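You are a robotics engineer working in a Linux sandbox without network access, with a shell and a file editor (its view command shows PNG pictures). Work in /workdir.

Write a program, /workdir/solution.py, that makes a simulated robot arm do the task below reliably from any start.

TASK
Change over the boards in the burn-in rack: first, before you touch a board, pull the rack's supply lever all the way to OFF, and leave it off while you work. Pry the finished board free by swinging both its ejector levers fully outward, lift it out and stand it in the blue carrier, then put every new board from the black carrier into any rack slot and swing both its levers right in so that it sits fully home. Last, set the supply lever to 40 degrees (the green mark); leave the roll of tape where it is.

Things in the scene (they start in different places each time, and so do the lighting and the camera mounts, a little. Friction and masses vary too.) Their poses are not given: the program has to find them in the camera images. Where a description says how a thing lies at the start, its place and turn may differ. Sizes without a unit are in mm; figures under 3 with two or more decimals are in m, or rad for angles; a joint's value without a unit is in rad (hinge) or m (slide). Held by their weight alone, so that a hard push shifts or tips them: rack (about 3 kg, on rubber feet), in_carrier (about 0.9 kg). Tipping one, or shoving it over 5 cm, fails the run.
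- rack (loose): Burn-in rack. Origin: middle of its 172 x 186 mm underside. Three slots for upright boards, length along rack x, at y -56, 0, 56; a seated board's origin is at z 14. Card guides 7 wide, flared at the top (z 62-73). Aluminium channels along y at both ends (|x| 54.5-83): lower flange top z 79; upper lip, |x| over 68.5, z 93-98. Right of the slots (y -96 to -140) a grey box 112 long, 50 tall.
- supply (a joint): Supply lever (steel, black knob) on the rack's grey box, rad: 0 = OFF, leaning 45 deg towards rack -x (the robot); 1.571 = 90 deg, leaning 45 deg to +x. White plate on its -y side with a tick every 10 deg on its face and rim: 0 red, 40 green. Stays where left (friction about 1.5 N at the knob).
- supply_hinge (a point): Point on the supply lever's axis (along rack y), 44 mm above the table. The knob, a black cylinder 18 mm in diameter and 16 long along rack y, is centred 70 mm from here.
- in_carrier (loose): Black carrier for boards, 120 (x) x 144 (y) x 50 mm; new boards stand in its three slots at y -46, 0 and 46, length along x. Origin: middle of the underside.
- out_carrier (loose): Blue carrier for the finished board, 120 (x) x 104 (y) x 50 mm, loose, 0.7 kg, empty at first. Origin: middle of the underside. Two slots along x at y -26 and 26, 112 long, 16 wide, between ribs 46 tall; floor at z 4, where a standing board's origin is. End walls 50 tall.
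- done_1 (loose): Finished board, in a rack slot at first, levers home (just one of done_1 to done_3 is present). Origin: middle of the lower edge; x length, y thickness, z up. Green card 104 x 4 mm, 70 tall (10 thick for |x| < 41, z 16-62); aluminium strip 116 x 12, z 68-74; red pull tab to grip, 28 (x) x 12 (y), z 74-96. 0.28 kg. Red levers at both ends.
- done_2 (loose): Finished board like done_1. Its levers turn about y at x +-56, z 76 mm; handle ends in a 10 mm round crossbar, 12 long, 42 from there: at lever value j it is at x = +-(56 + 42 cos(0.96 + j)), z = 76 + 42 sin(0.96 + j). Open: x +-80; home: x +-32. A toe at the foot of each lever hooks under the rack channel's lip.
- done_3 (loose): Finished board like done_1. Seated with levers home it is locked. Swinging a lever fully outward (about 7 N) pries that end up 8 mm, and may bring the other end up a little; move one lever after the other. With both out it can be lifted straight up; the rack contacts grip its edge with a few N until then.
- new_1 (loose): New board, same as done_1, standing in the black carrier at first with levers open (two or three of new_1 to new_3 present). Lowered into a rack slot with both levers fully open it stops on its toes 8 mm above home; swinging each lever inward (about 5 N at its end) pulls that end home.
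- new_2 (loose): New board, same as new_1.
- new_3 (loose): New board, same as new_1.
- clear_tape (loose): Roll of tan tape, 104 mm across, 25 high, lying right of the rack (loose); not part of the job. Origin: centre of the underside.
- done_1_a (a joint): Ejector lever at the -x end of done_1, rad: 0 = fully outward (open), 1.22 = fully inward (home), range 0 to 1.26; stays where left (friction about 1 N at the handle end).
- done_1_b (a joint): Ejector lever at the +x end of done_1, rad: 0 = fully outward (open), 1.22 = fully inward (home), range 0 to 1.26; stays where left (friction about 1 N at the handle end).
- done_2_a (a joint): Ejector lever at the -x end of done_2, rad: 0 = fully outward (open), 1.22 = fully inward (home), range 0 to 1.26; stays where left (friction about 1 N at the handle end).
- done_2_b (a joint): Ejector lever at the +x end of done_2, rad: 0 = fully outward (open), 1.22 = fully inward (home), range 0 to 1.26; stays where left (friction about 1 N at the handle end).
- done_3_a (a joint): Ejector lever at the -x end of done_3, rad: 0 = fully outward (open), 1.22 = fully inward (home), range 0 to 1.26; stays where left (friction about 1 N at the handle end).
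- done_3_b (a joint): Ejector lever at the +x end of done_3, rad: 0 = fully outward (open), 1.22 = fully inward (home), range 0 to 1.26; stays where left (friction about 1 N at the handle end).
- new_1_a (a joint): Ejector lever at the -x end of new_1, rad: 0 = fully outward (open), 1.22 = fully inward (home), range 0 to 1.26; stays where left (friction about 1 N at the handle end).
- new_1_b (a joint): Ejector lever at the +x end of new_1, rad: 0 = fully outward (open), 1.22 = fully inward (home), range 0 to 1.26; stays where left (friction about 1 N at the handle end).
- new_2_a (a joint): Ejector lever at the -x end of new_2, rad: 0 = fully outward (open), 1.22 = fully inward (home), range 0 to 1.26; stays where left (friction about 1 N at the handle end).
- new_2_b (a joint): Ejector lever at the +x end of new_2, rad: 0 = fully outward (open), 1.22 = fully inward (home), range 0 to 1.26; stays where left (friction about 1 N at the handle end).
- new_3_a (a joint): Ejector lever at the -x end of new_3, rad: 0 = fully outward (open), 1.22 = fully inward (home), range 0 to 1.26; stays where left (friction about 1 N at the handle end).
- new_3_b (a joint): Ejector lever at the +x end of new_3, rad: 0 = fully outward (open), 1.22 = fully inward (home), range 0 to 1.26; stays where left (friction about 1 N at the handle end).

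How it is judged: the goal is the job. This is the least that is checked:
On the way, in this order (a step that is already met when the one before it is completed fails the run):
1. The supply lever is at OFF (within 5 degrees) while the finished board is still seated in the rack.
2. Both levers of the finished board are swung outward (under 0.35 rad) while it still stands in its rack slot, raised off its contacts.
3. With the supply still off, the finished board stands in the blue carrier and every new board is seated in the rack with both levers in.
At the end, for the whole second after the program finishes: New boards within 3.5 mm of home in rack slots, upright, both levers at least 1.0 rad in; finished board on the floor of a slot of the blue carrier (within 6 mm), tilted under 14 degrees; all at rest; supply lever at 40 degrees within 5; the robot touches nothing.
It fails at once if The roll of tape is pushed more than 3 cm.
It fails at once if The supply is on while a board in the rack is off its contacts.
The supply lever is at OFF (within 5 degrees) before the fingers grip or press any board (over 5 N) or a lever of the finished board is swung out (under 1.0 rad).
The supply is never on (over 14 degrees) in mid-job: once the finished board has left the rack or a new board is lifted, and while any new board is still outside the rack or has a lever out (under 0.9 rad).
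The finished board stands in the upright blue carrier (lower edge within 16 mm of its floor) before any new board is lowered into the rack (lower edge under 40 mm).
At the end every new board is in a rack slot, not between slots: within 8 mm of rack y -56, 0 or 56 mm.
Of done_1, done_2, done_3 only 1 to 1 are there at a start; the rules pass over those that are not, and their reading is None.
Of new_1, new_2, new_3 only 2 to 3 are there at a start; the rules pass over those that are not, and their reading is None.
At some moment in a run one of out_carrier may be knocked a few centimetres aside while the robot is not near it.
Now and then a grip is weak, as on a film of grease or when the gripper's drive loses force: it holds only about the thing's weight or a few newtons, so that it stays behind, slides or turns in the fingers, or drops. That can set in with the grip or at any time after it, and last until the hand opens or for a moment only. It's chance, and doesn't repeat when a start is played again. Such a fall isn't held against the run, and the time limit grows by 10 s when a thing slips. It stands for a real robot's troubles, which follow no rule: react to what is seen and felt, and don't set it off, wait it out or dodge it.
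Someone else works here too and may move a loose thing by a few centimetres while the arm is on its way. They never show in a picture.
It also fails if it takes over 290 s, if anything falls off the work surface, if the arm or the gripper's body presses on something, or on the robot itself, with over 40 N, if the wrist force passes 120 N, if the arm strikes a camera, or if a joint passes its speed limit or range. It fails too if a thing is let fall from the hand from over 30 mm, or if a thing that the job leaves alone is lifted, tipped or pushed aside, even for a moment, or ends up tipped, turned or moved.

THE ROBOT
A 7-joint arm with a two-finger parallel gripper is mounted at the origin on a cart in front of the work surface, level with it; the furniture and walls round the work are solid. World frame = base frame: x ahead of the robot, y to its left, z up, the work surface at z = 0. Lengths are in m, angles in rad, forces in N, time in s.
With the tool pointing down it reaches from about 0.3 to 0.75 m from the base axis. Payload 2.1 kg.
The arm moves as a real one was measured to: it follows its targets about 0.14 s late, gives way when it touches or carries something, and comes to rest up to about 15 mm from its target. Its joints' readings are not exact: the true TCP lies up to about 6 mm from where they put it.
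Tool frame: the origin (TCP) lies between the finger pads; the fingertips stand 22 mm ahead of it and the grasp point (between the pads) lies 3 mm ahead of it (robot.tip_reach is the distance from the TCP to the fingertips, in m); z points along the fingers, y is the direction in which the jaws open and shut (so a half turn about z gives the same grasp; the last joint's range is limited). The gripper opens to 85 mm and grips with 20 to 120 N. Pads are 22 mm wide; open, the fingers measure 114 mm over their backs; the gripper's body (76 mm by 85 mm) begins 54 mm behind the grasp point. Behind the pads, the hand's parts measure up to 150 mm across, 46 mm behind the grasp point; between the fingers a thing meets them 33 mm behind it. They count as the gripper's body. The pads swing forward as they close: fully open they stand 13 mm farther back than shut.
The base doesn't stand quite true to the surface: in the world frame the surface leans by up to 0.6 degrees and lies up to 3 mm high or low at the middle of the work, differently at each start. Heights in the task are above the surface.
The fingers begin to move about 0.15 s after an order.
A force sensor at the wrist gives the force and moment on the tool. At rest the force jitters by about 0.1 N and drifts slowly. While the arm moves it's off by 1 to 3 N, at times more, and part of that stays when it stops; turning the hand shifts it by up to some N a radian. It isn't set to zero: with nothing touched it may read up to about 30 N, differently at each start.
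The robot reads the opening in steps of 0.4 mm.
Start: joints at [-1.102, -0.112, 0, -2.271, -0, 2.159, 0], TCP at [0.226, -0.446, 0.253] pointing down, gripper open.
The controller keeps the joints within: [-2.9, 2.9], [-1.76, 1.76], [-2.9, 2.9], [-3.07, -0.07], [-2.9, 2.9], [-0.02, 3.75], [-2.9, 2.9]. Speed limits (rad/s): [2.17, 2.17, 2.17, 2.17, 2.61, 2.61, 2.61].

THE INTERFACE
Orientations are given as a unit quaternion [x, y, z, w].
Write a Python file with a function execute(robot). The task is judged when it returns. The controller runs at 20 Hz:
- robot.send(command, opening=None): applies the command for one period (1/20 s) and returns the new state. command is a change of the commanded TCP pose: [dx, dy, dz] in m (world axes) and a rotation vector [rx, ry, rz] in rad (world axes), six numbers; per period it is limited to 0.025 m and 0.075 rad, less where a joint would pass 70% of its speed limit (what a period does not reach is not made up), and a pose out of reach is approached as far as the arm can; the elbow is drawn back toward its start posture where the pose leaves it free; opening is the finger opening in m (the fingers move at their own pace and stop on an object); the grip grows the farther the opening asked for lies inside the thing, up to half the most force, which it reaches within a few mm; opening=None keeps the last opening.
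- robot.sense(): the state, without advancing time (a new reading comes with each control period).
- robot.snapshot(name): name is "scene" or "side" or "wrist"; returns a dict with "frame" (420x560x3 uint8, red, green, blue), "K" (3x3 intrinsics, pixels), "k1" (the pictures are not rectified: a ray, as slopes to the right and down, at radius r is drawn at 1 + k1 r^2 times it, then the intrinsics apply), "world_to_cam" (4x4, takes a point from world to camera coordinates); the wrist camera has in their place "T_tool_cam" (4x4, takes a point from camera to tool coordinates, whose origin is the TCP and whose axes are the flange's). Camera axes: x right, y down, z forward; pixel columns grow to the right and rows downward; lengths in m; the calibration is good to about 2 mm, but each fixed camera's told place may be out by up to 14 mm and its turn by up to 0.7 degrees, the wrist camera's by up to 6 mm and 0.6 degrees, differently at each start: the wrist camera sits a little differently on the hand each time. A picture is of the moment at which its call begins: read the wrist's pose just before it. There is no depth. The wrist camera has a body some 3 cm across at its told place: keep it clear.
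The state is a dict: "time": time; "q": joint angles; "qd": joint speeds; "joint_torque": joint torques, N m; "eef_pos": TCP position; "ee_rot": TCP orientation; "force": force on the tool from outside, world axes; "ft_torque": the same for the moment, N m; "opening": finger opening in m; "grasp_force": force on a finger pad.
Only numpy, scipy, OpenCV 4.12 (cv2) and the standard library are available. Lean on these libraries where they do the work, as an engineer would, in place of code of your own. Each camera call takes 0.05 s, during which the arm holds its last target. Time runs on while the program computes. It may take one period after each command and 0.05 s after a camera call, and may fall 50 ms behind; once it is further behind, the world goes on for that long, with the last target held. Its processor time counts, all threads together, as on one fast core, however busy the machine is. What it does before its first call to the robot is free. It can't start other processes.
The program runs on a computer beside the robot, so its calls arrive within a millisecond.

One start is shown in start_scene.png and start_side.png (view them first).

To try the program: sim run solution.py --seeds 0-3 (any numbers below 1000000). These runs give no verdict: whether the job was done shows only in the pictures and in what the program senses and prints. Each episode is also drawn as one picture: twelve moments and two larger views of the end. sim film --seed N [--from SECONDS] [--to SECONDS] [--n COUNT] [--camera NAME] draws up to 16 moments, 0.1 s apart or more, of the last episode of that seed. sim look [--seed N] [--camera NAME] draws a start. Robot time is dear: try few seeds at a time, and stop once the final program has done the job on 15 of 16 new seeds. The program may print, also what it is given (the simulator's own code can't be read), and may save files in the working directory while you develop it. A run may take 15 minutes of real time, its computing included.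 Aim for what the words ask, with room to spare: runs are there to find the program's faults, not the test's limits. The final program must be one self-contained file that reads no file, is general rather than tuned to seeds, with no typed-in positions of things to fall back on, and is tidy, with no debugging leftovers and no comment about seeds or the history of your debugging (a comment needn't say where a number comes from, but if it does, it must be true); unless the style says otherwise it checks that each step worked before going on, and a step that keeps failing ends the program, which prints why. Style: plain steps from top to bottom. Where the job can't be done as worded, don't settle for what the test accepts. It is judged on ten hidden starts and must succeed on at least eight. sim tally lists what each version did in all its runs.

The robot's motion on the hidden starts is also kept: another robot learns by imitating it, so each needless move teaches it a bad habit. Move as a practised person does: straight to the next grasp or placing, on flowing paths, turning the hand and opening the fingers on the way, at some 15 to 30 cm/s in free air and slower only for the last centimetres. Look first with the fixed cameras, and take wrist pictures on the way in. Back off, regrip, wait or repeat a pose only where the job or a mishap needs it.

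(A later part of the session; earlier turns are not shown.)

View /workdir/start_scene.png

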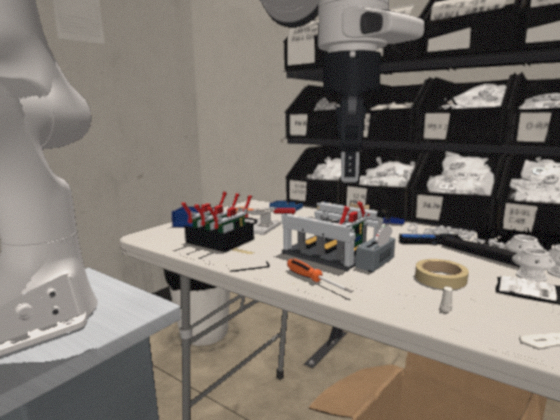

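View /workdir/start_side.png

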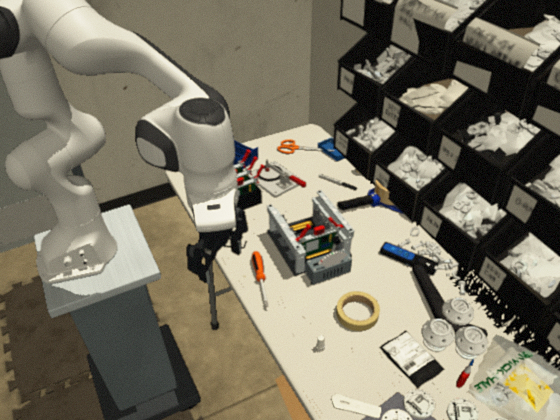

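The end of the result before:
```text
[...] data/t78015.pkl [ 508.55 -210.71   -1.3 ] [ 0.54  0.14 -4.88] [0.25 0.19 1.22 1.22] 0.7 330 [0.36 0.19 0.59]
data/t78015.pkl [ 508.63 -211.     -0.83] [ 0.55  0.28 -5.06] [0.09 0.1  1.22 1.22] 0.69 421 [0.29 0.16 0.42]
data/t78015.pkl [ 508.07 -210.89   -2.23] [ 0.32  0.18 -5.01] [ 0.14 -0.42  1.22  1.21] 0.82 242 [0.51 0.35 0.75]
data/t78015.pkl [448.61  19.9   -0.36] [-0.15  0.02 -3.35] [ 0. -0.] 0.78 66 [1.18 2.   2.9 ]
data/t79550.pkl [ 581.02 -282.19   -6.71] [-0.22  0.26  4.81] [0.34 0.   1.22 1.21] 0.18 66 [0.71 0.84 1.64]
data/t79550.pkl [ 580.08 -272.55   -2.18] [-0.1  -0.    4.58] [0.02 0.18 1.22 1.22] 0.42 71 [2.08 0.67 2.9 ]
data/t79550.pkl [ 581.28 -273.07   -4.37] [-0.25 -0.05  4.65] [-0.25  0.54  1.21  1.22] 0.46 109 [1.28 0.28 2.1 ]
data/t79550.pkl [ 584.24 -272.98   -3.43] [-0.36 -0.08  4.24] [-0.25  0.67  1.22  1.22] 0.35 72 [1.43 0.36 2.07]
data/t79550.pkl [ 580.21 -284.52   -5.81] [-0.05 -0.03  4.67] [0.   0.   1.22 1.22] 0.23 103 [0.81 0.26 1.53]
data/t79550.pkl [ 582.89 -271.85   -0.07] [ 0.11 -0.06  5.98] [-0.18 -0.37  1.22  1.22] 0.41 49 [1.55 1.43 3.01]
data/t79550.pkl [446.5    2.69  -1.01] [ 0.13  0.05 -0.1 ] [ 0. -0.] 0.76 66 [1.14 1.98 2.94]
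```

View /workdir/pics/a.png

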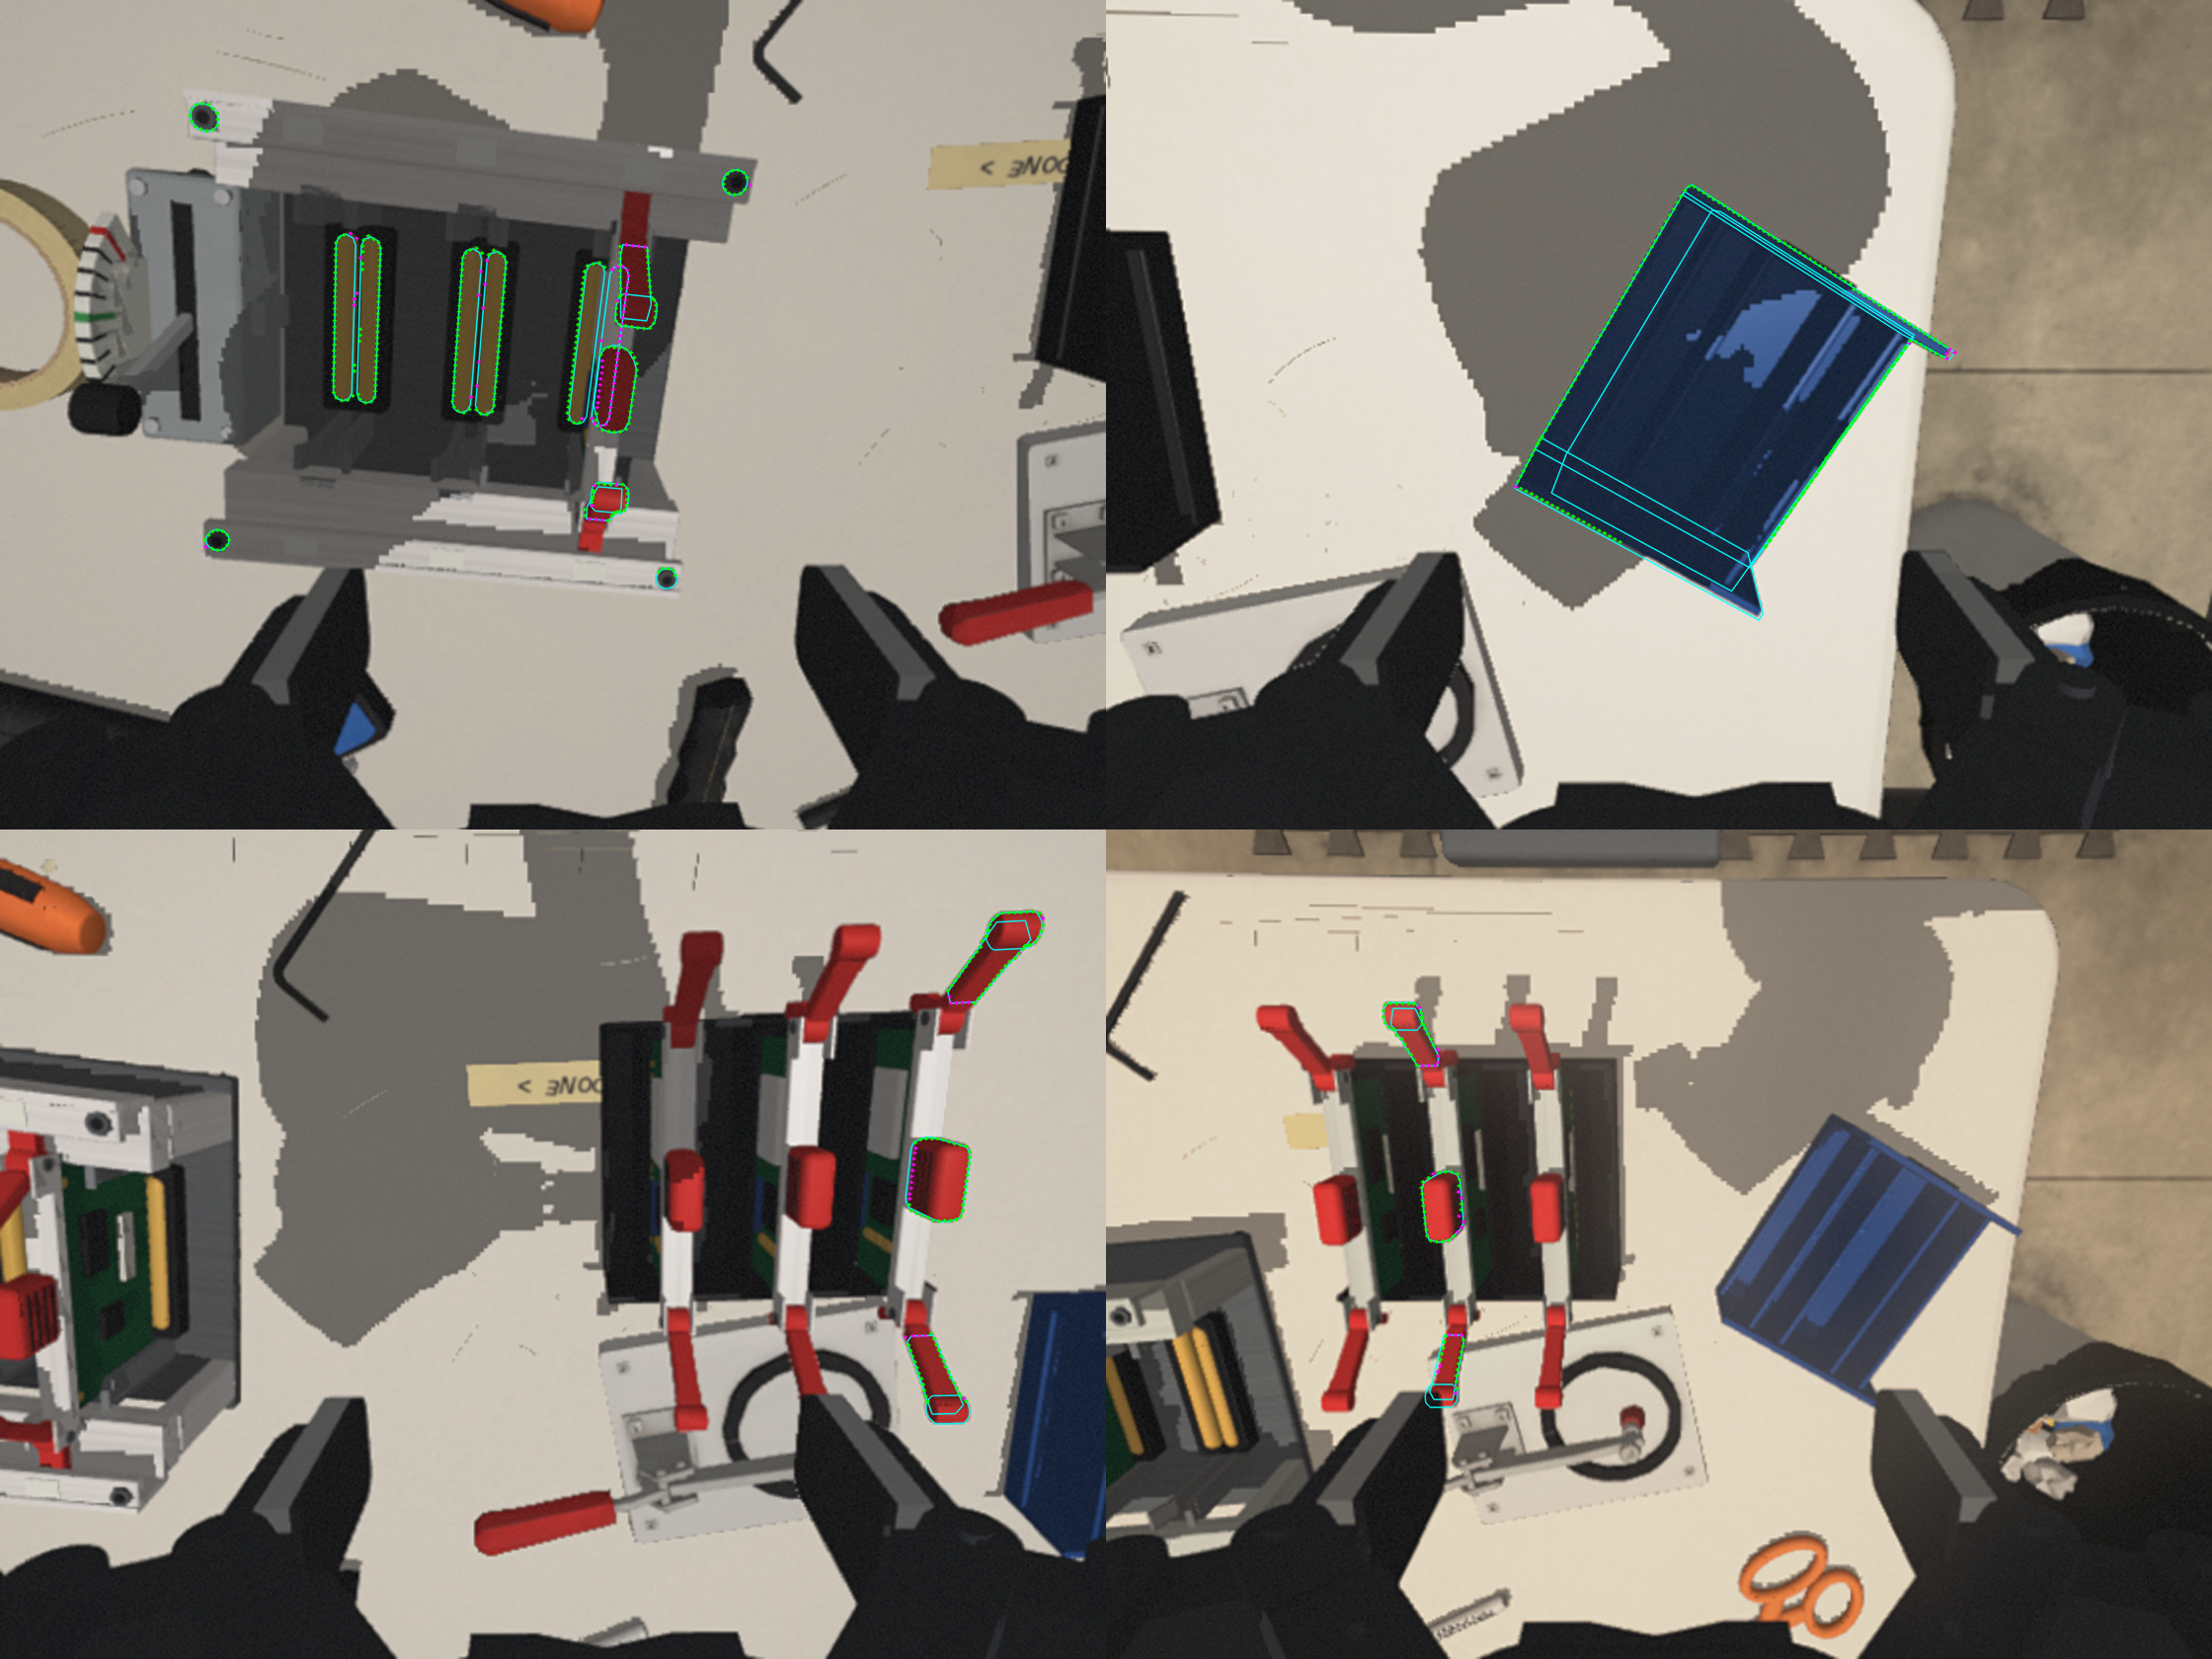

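```bash
cd /workdir; cat > dev/a.py <<'E'
from mod import *
rows=[]
def balance(rgb):
    s=rgb[::6,::6].reshape(-1,3).astype(np.float32);g=s.sum(1);lo,a,b=np.percentile(g,[3,70,92])
    black=s[g<=lo].mean(0)*.7;white=s[(g>=a)&(g<=b)].mean(0)
    k=215/(white-black)
    return cv2.transform(rgb,np.c_[np.diag(k),-k*black].astype(np.float32))
for f in ['data/s0.pkl']+sorted(glob.glob('data/t*.pkl')):
    V=load(f);r=[]
    for i in(1,6):
      for bal in(0,1):
        v=V[i]
        if bal:v=View(dict(frame=balance(v.rgb),K=v.K,k1=v.k1),v.to_cam)
        im=v.rgb[:,:,::-1].copy()
        for c,k in dict(red=(255,0,255),gold=(0,255,255),blue=(255,255,0),green=(0,255,0)).items(): im[v.colour(c)[0]>.5]=k
        r.append(im)
    rows.append(np.hstack(r))
cv2.imwrite('pics/a.png',cv2.resize(np.vstack(rows),None,fx=.8,fy=.8,interpolation=cv2.INTER_AREA))
E
python3 dev/a.py
```

View /workdir/pics/a.png

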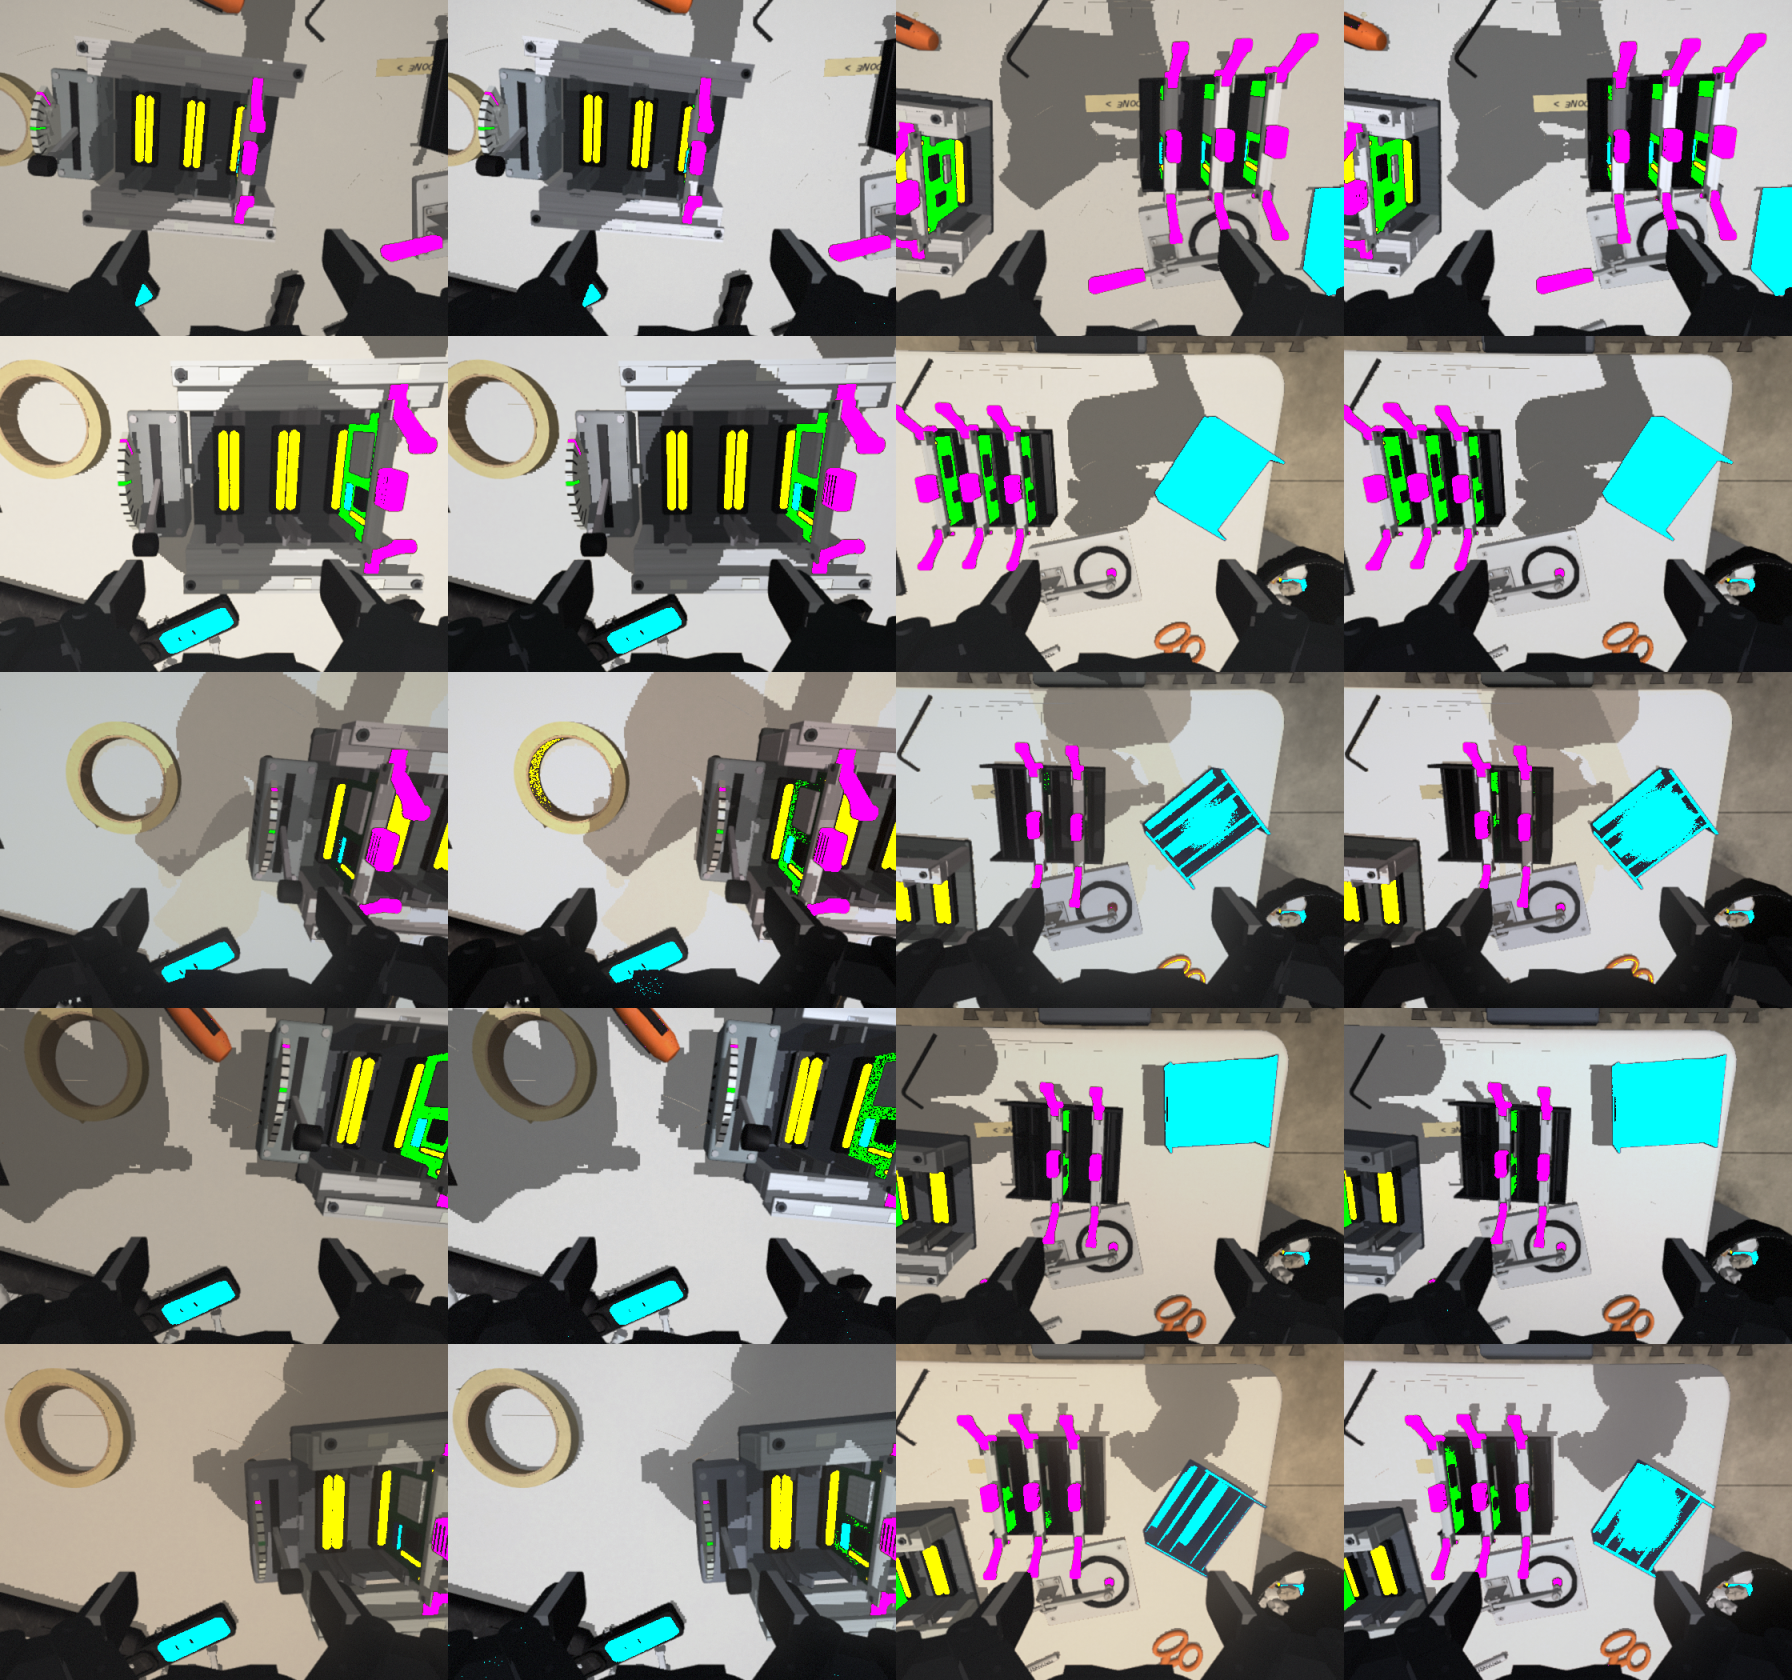

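```bash
cd /workdir; cat > dev/part1.py <<'E'
"""Change over the boards in the burn-in rack.

The fixed cameras give rough places.  The wrist camera, calibrated against the
finger pads, then fits outline models of the things on the way in.  Levers are
pushed with the shut fingertips; boards are carried by their pull tabs.

A pose is (x, y, z, roll, pitch, yaw).  The hand's frame has its origin at the
shut fingertips, z up along the fingers, and the camera on its -x side.
Dimensions of things are written in mm, everything else in m, rad, N and s.
"""
import itertools

import cv2
import numpy as np
from scipy.interpolate import make_interp_spline
from scipy.spatial.transform import Rotation

cv2.setNumThreads(1)

MM = 1e-3
PERIOD = 0.05


class Failure(Exception):
    """A step that cannot be completed."""


# ---------------------------------------------------------------- geometry

def matrix(pose):
    x, y, z, roll, pitch, yaw = pose[:6]
    T = np.eye(4)
    T[:3, :3] = (cv2.Rodrigues(np.array([0.0, 0.0, yaw]))[0]
                 @ cv2.Rodrigues(np.array([roll, pitch, 0.0]))[0])
    T[:3, 3] = x, y, z
    return T


def pose_of(T):
    yaw = np.arctan2(T[1, 0] - T[0, 1], T[0, 0] + T[1, 1])
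    tilt = cv2.Rodrigues(matrix([0, 0, 0, 0, 0, -yaw])[:3, :3] @ T[:3, :3])[0].ravel()
    return np.r_[T[:3, 3], tilt[:2], yaw]


def shifted(pose, x=0.0, y=0.0, z=0.0):
    """The pose moved along its own axes by so many mm."""
    return np.r_[apply(matrix(pose), np.array([x, y, z]) * MM), pose[3:6]]


def apply(T, points):
    return points @ T[:3, :3].T + T[:3, 3]


def difference(A, B):
    """Shift and rotation vector, in world axes, that take frame B to frame A."""
    return np.r_[A[:3, 3] - B[:3, 3], cv2.Rodrigues(A[:3, :3] @ B[:3, :3].T)[0].ravel()]


def grid(xs, ys, zs):
    """All combinations of the coordinates: with two of each, the corners of a box."""
    return np.array(list(itertools.product(xs, ys, zs)), float) * MM


def rounded(corners, radius):
    """A box with its edges rounded."""
    outward = np.sign(corners - corners.mean(0))[:, None]
    spokes = np.array([s for s in itertools.product((0, 1), repeat=3) if any(s)], float)
    spokes /= np.linalg.norm(spokes, axis=1, keepdims=True)
    return (corners[:, None] + outward * (spokes - 1) * radius * MM).reshape(-1, 3)


def roller(radius, length, bevel):
    """A bevelled cylinder along y."""
    angles = np.linspace(0, 2 * np.pi, 16, endpoint=False)
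    rims = [(radius, length / 2 - bevel), (radius - bevel, length / 2)]
    return np.array([(r * np.cos(a), side * y, r * np.sin(a))
                     for r, y in rims for side in (-1, 1) for a in angles]) * MM


# ---------------------------------------------------------------- the things
# A model is a list of convex parts (colour, corners), rearmost first.
# A part of colour None only hides what is behind it.

SIDES = (-1, 1)
RACK_SLOTS = (-56, 0, 56)
BLUE_SLOTS = (-26, 26)
SEATED_Z, ON_TOES_Z, CARRIER_FLOOR_Z = 14, 22, 4
LEVER_HOME = 1.22
KNOB_Y = -118
SUPPLY_SETTING = np.radians(40)
PAD_HALF_WIDTH = 11

SCREW = roller(4, 1.5, 0)[:, [0, 2, 1]]
RACK = ([("dark", SCREW + corner) for corner in grid((-74.8, 74.8), (-86.8, 86.8), [98.7])]
        + [("gold", rounded(grid((-38.4, 38.4), (y - 4.3, y + 4.3), (15.7, 24.3)), 4.3))
           for y in np.add.outer(RACK_SLOTS, (-5.5, 5.5)).ravel()])
KNOB = roller(9, 16, 1)
BLUE_CARRIER = ([("blue", grid((-58, 58), (-52, 52), (0, 13))),
                 ("blue", grid((-58, 58), (-37, 37), (0, 46)))]
                + [("blue", grid((57 * s, 60 * s), (-52, 52), (0, 50))) for s in SIDES])
BOARD_BODY = [(None, grid((-52, 52), (-2, 2), (0, 70))),
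              (None, grid((-41, 41), (-5, 5), (16, 62))),
              (None, grid((-58, 58), (-6, 6), (68, 74)))]
TAB = np.vstack([rounded(grid((-14, 14), (-6, 6), (80, 96)), 3),
                 grid((-14, 14), (-3.5, 3.5), [74]), grid((-11.5, 11.5), (-6, 6), [74])])
LEVER = [(None, roller(7, 10, 0)),
         ("red", grid((10, 42), (-4.2, 4.2), (-3, 3))),
         ("red", roller(5, 12, 1.5) + [42 * MM, 0, 0])]


def placed(pose, model):
    T = matrix(pose)
    return [(colour, apply(T, part)) for colour, part in model]


def board_model(state):
    """A board's state is its pose and then the values of its -x and +x levers."""
    parts = BOARD_BODY + [("red", TAB)]
    for side, value in zip(SIDES, state[6:8]):
        lever = placed([56 * MM, 0, 76 * MM, 0, -(0.96 + value), 0], LEVER)
        parts += [(colour, part * [side, 1, 1]) for colour, part in lever]
    return placed(state, parts)


def lever_point(side, value, radius=42):
    """(x, z) in the board's frame of a point on a lever; by default its crossbar."""
    return side * (56 + radius * np.cos(0.96 + value)), 76 + radius * np.sin(0.96 + value)


def knob_point(angle):
    """(x, z) of the supply knob in the rack's frame."""
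    return 70 * np.sin(angle - np.pi / 4), 44 + 70 * np.cos(angle - np.pi / 4)


def tip_height(opening):
    """How far the fingertips stand behind their shut position, in mm."""
    return 13 * (opening / 0.0856) ** 2


def pad_model(opening):
    """The finger pads in the hand's frame, behind the links that hold them."""
    gap, tip = opening / MM / 2, tip_height(opening)
    profile = [(6 + 5 * np.cos(a), 5 - 5 * np.sin(a)) for a in np.linspace(0, np.pi / 2, 5)] + [(11, 37.5)]
    parts = []
    for s in SIDES:
        faces = (s * gap, s * (gap + 6.7))
        parts += [("dark", np.vstack([grid((-x, x), faces, [tip + z]) for x, z in profile])),
                  (None, grid((-16, 0), (s * (gap + 6), s * (gap + 25)), (tip + 14, tip + 60))),
                  (None, grid((-5, 20), (s * (gap + 1), s * (gap + 25)), (tip + 34, tip + 60)))]
    return parts


def hand_model(opening):
    """All that the hand hides from the wrist camera."""
    gap, tip = opening / MM / 2, tip_height(opening)
    parts = [grid((-39, 39), (-45, 45), (72, 97))]
    for s in SIDES:
        parts += [grid((-11, 11), (s * gap, s * (gap + 7.5)), (tip + 1, tip + 40)),
                  grid((-9, 9), (s * (gap + 2), s * (gap + 15)), (tip + 8, tip + 40)),
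                  np.vstack([grid((-21, 21), (s * (gap + 1), s * (gap + 22)), (tip + 34, tip + 48)),
                             grid((-21, 21), (s * 5, s * 68), (67, 87))])]
    return [(None, part) for part in parts]


# Marks are (colour, points): places on a thing where that colour must show.

GOLD_MARKS = [("gold", grid((-32, -16, 0, 16, 32), np.add.outer(RACK_SLOTS, (-5, 5)).ravel(), [22]))]
BLUE_MARKS = [("blue", np.vstack([grid((-57, 57), (-48, 0, 48), (2, 48)), grid([0], (-48, 48), [2])]))]


def board_marks(value, y=0, z=0):
    spots = [(x, 93) for x in (-10, 0, 10)]
    spots += [lever_point(side, value, radius) for side in SIDES for radius in (22, 40, 44)]
    return [("red", np.array([(x, y, z + round(height)) for x, height in spots]) * MM)]


# ---------------------------------------------------------------- vision

# For each colour: its HSV ranges, and the mix of R, G and B in which its edges are located.
COLOURS = {
    "red": ([((0, 105, 40), (5, 255, 255)), ((171, 105, 40), (180, 255, 255))], (1, -0.5, -0.5)),
    "gold": ([((14, 105, 55), (28, 255, 255))], (0.5, 0.5, -1)),
    "blue": ([((102, 58, 28), (124, 255, 255))], (-1, 0, 1)),
    "dark": ([((0, 0, 0), (180, 255, 60))], (-0.33, -0.33, -0.33)),
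}


def sample(image, pixels, border=0, method=cv2.INTER_LINEAR):
    where = np.float32(pixels if pixels.ndim == 3 else pixels[None])
    return cv2.remap(image, where, None, method, borderValue=border).reshape(pixels.shape[:-1])


class View:
    """A white-balanced picture with its camera, and a mask of what is hidden in it."""

    def __init__(self, shot, to_camera):
        self.K, self.k1, self.to_camera = shot["K"], shot["k1"], to_camera
        pixels = shot["frame"][::6, ::6].reshape(-1, 3)
        pixels = pixels[np.argsort(pixels.sum(1))]
        black = 0.6 * pixels[:len(pixels) // 30].mean(0)
        white = pixels[int(0.8 * len(pixels)):int(0.95 * len(pixels))].mean(0)
        gain = 215 / (white - black)
        self.rgb = cv2.transform(shot["frame"], np.c_[np.diag(gain), -gain * black])
        self.hsv = cv2.cvtColor(cv2.GaussianBlur(self.rgb, (3, 3), 0.7), cv2.COLOR_RGB2HSV)
        self.hidden = np.zeros(self.rgb.shape[:2], np.uint8)
        self.colours = {}

    def project(self, points):
        p = apply(self.to_camera, points)
        slope = p[..., :2] / np.maximum(p[..., 2:], 0.01)
        r2 = np.minimum(slope[..., :1] ** 2 + slope[..., 1:] ** 2, 1.5)
        return slope * (1 + self.k1 * r2) * self.K[0, 0] + self.K[:2, 2]

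    def colour(self, name):
        """The mask of a colour, and an image that is bright where it shows."""
        if name not in self.colours:
            ranges, mix = COLOURS[name]
            mask = sum(cv2.inRange(self.hsv, low, high) for low, high in ranges)
            self.colours[name] = mask / np.float32(255), cv2.transform(np.float32(self.rgb), np.float32([mix]))
        return self.colours[name]

    def hide(self, model):
        for _, part in model:
            cv2.fillConvexPoly(self.hidden, cv2.convexHull(np.int32(self.project(part) * 16)), 255, shift=4)

    def search(self, marks, centre, span, yaws, cell=2.5 * MM):
        """The level pose within span of centre at which most marks show their colour, and their share."""
        margin = int(max(np.hypot(*points[:, :2].T).max() for _, points in marks) / cell) + 2
        half = int(span / cell)
        steps = cell * np.arange(-half - margin, half + margin + 1)
        plane = np.stack(np.meshgrid(centre[0] + steps, centre[1] + steps, [centre[2]], indexing="ij"), -1)[:, :, 0]
        size = 2 * half + 1
        score = np.zeros((len(yaws), size, size), np.float32)
        for colour, points in marks:
            shown = cv2.blur(np.where(self.hidden, np.float32(0.3), self.colour(colour)[0]), (3, 3))
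            for z in np.unique(points[:, 2]):
                level = sample(shown, self.project(plane + [0, 0, z]), 0.3) / (len(points) * len(marks))
                for layer, yaw in zip(score, yaws):
                    turned = apply(matrix([0, 0, 0, 0, 0, yaw]), points[points[:, 2] == z])
                    for i, j in np.rint(turned[:, :2] / cell).astype(int) + margin:
                        layer += level[i:i + size, j:j + size]
        k, i, j = np.unravel_index(score.argmax(), score.shape)
        return np.r_[plane[i + margin, j + margin], 0, 0, yaws[k]], float(score.max())

    def outline(self, model):
        """Samples of a model's visible outline: (corner a, corner b, share from a to b, pixel, normal, colour)."""
        pixels = self.project(np.vstack([part for _, part in model]))
        labels = np.zeros_like(self.hidden)
        rows, first = [], 0
        for label, (colour, part) in enumerate(model, 1):
            a = first + cv2.convexHull(np.float32(pixels[first:first + len(part)]), returnPoints=False).ravel()
            first += len(part)
            cv2.fillConvexPoly(labels, np.int32(pixels[a] * 16), label, shift=4)
            if colour:
                b = np.roll(a, -1)
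                lengths = np.hypot(*(pixels[b] - pixels[a]).T) + 1e-9
                ends = np.cumsum(lengths)
                count = int(np.clip(ends[-1] / 3, 24, 120))
                along = (np.arange(count) + 0.5) * ends[-1] / count
                i = np.searchsorted(ends, along)
                rows.append((a[i], b[i], 1 - (ends[i] - along) / lengths[i], np.full(count, label)))
        a, b, share, label = map(np.concatenate, zip(*rows))
        edge = pixels[b] - pixels[a]
        point = pixels[a] + share[:, None] * edge
        normal = edge[:, ::-1] * [1, -1] / np.linalg.norm(edge, axis=1, keepdims=True)
        inner, outer = (sample(labels | self.hidden, point + d * normal, 255, cv2.INTER_NEAREST) for d in (-1.5, 2.5))
        names = np.array([""] + [colour or "" for colour, _ in model] + [""] * (255 - len(model)))
        free = (inner == label) & (outer < label) & (names[outer] != names[label])
        return a[free], b[free], share[free], point[free], normal[free], names[label[free]]

    def edge_offsets(self, colour, point, normal, reach):
        """How far along each normal the colour ends, in pixels; nan where it does not."""
        mask, image = self.colour(colour)
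        steps = np.arange(-reach - 2.0, reach + 3)
        lines = point[:, None] + steps[:, None] * normal[:, None]
        level, inside = sample(image, lines), sample(mask, lines)
        fall = -np.gradient(level, axis=1)
        before, here, after = fall[:, 1:-3], fall[:, 2:-2], fall[:, 3:-1]
        if colour == "dark":
            ends = level[:, :-4] > 0.75 * level[:, 4:]
        else:
            ends = (np.maximum(inside[:, :-4], inside[:, 1:-3]) > 0.5) & (inside[:, 4:] < 0.5)
        ends &= (here >= before) & (here > after) & (here > 3)
        merit = ends * np.sqrt(np.abs(here)) / (1 + (1.5 * steps[2:-2] / reach) ** 2)
        best = np.arange(len(point)), merit.argmax(1)
        fraction = 0.5 * (before - after)[best] / np.minimum((before - 2 * here + after)[best], -1e-6)
        return np.where(merit[best] > 0, steps[2:-2][best[1]] + fraction, np.nan)

    def fit(self, model, start, spread, reaches=(10, 6, 3, 3)):
        """Fit the outline of model(x) to the picture, x being start give or take spread.

        Returns x and the share of the visible outline that lies on an edge."""
        x, spread = np.array(start, float), np.array(spread, float)
        free = np.flatnonzero(spread)
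        nudges = np.diag(spread)[free]

        def corners(values):
            return self.project(np.vstack([part for _, part in model(values)]))

        base = corners(x)
        slopes = np.stack([(corners(x + 1e-3 * nudge) - base) * 1e3 for nudge in nudges], -1)
        total = np.zeros(len(free))
        for reach in reaches:
            a, b, share, point, normal, colours = self.outline(model(x))
            if len(a) < 25:
                return x, 0.0
            offset = np.empty(len(a))
            for colour in set(colours):
                own = colours == colour
                offset[own] = self.edge_offsets(colour, point[own], normal[own], reach)
            found = np.isfinite(offset)
            slope = slopes[a] + share[:, None, None] * (slopes[b] - slopes[a])
            A, offset = np.einsum("ni,nik->nk", normal, slope)[found], offset[found]
            step = np.zeros(len(free))
            for scale in reach / np.array([2, 3, 5, 6]):
                weighted = A.T * 0.5 / (1 + ((offset - A @ step) / scale) ** 2)
                step = np.linalg.solve(weighted @ A + np.eye(len(free)), weighted @ offset - total)
            total += step
            x += step @ nudges
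        return x, np.sum(np.abs(offset - A @ step) < 1.2) / len(a)

E
cat > dev/dbg.py <<'E'
import sys;sys.path.insert(0,'/workdir/dev')
import numpy as np,cv2
def draw(view,model,f=2):
    im=cv2.resize(view.rgb[:,:,::-1],None,fx=f,fy=f,interpolation=cv2.INTER_CUBIC)
    h=cv2.resize(view.hidden,None,fx=f,fy=f,interpolation=cv2.INTER_NEAREST)
    cv2.drawContours(im,cv2.findContours(h,cv2.RETR_LIST,1)[0],-1,(0,128,255),1)
    if not model:return im
    a,b,s,p,n,c=view.outline(model)
    for k in set(c):
        d=view.edge_offsets(k,p[c==k],n[c==k],3)
        for r,e in zip(p[c==k],d):cv2.circle(im,tuple(np.int32(((r+.5)*f-.5)*16)),18,(0,255,0) if abs(e)<1.2 else (255,0,255),-1,cv2.LINE_AA,4)
    return im
def sheet(ims,fn,k=3):
    ims=list(ims)
    while len(ims)%k:ims.append(ims[0]*0)
    cv2.imwrite(fn,np.vstack([np.hstack(ims[i:i+k]) for i in range(0,len(ims),k)]))
E
cat > dev/a.py <<'E'
from part1 import *
from dbg import *
import pickle,glob,time
np.set_printoptions(precision=2,suppress=True,linewidth=170)
Y=np.radians(np.arange(-30,31,6));ims=[]
for f in sorted(glob.glob('data/f_*.pkl')):
    D=pickle.load(open(f,'rb'));print(f)
    for n in('side','scene'):
        v=View(D[n],D[n]['world_to_cam']);t=time.time()
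        r=v.search(board_marks(1.22),(.55,0,.014),.45,Y,5*MM);t1=time.time()-t
        b=v.search(board_marks(0),(.55,0,.004),.45,Y,5*MM)
        c=v.search(BLUE_MARKS,(.55,0,0),.45,np.radians(np.arange(0,180,30)),8*MM)
        print('  ',n,*[f'| {p[0]:.3f} {p[1]:.3f} {np.degrees(p[5]):.0f} s={s:.2f}' for p,s in(r,b,c)],round(t1,3))
for f in ['data/s0.pkl']+sorted(glob.glob('data/t*.pkl')):
    pics=pickle.load(open(f,'rb'))[0]
    if f=='data/s0.pkl':ims=[p['frame'][:,:,::-1] for p in pics if p['name']!='wrist']
sheet(ims,'pics/a.png',2)
# knob
import mod
for f,x in [('data/s0.pkl',[498.1,-312.9,1.2,0,.1,-5.89]),('data/t78015.pkl',[508.6,-210.7,-1.1,.55,.15,-5.0]),('data/t20337.pkl',[547,-324.9,-3.2,-.1,-.3,.55])]:
    x=np.r_[np.array(x[:3])*MM,np.radians(x[3:])];V=mod.load(f)
    for v0 in V[:3]:
        v=View(dict(frame=v0.rgb,K=v0.K,k1=v0.k1),v0.to_cam);v.hidden=v0.hidden*255
        m=lambda p:placed(shifted(x,knob_point(p[0])[0]+p[2],p[1],knob_point(p[0])[1]),[('dark',KNOB)])
        print(f,max([v.fit(m,[a,y,0],[.1,5,0]) for a in np.arange(.9,1.6,.1) for y in(-112,-118,-124)],key=lambda r:r[1]))
E
python3 dev/a.py
```

View /workdir/pics/a.png

```text
data/f_0.pkl
   side | 0.590 -0.330 -12 s=0.92 | 0.485 -0.060 30 s=0.68 | 0.910 0.128 0 s=0.36 0.01
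   scene | 0.615 -0.320 0 s=0.97 | 0.505 -0.045 0 s=0.97 | 0.502 0.264 60 s=0.76 0.008
data/f_20337.pkl
   side | 0.550 -0.275 0 s=0.77 | 0.510 -0.130 -12 s=0.65 | 0.894 0.096 0 s=0.33 0.007
   scene | 0.495 -0.285 0 s=0.96 | 0.415 -0.130 6 s=0.95 | 0.470 0.224 60 s=0.79 0.008
data/f_21729.pkl
   side | 0.495 -0.260 -6 s=0.84 | 0.515 -0.005 18 s=0.55 | 0.582 0.272 90 s=0.61 0.007
   scene | 0.535 -0.250 -6 s=0.97 | 0.495 0.120 0 s=0.91 | 0.926 0.136 30 s=0.33 0.008
data/f_37531.pkl
   side | 0.580 -0.230 0 s=0.77 | 0.450 -0.020 0 s=0.62 | 0.886 0.080 0 s=0.28 0.008
   scene | 0.555 -0.205 24 s=0.93 | 0.460 0.005 30 s=0.92 | 0.430 0.224 60 s=0.79 0.007
data/f_41229.pkl
   side | 0.555 -0.240 -6 s=0.84 | 0.445 -0.090 24 s=0.72 | 0.894 0.128 0 s=0.32 0.007
   scene | 0.540 -0.250 0 s=0.97 | 0.430 -0.115 0 s=0.99 | 0.478 0.216 30 s=0.74 0.007
data/f_46418.pkl
   side | 0.560 -0.275 -6 s=0.86 | 0.565 -0.260 18 s=0.52 | 0.878 0.104 0 s=0.33 0.008
   scene | 0.560 -0.265 -6 s=0.93 | 0.455 0.065 0 s=0.94 | 0.494 0.272 60 s=0.68 0.007
data/f_51353.pkl
   side | 0.520 -0.200 -12 s=0.78 | 0.455 -0.055 18 s=0.63 | 0.790 0.152 150 s=0.28 0.008
   scene | 0.510 -0.220 0 s=0.94 | 0.440 -0.075 12 s=0.86 | 0.454 0.208 30 s=0.75 0.008
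data/f_52992.pkl
   side | 0.550 -0.230 -6 s=0.84 | 0.450 -0.075 -6 s=0.60 | 0.894 0.144 0 s=0.32 0.007
   scene | 0.595 -0.230 -6 s=0.98 | 0.490 -0.075 0 s=0.95 | 0.486 0.200 30 s=0.77 0.007
data/f_54678.pkl
   side | 0.525 -0.330 -6 s=0.88 | 0.505 -0.095 6 s=0.62 | 0.894 0.120 0 s=0.34 0.007
   scene | 0.455 -0.360 -6 s=0.97 | 0.475 -0.350 6 s=0.86 | 0.470 0.208 60 s=0.69 0.007
data/f_78015.pkl
   side | 0.525 -0.195 -6 s=0.84 | 0.530 -0.185 18 s=0.52 | 0.910 0.136 0 s=0.33 0.007
   scene | 0.495 -0.210 -6 s=0.96 | 0.440 0.025 0 s=0.89 | 0.398 0.240 90 s=0.82 0.007
data/f_79550.pkl
   side | 0.575 -0.235 0 s=0.93 | 0.445 -0.060 0 s=0.63 | 0.886 0.088 0 s=0.35 0.008
   scene | 0.565 -0.225 6 s=0.98 | 0.450 0.005 30 s=0.93 | 0.518 0.240 60 s=0.50 0.008
data/f_93747.pkl
   side | 0.555 -0.230 0 s=0.80 | 0.440 0.000 0 s=0.55 | 0.486 0.248 90 s=0.43 0.008
   scene | 0.565 -0.230 0 s=0.93 | 0.465 0.060 6 s=0.88 | 0.566 0.336 60 s=0.69 0.007
data/s0.pkl (array([   1.1, -117.4,    0. ]), np.float64(1.0))
data/s0.pkl (array([   1.12, -117.71,    0.  ]), np.float64(0.9459459459459459))
data/s0.pkl (array([   1.12, -117.34,    0.  ]), np.float64(0.868421052631579))
data/t78015.pkl (array([   1.14, -117.38,    0.  ]), np.float64(1.0))
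data/t78015.pkl (array([   1.15, -117.71,    0.  ]), np.float64(0.9069767441860465))
data/t78015.pkl (array([   1.14, -117.56,    0.  ]), np.float64(0.9411764705882353))
data/t20337.pkl (array([   0.9, -112. ,    0. ]), 0.0)
data/t20337.pkl (array([   1.4 , -117.94,    0.  ]), np.float64(1.0))
data/t20337.pkl (array([   0.92, -113.02,    0.  ]), np.float64(0.225))
```

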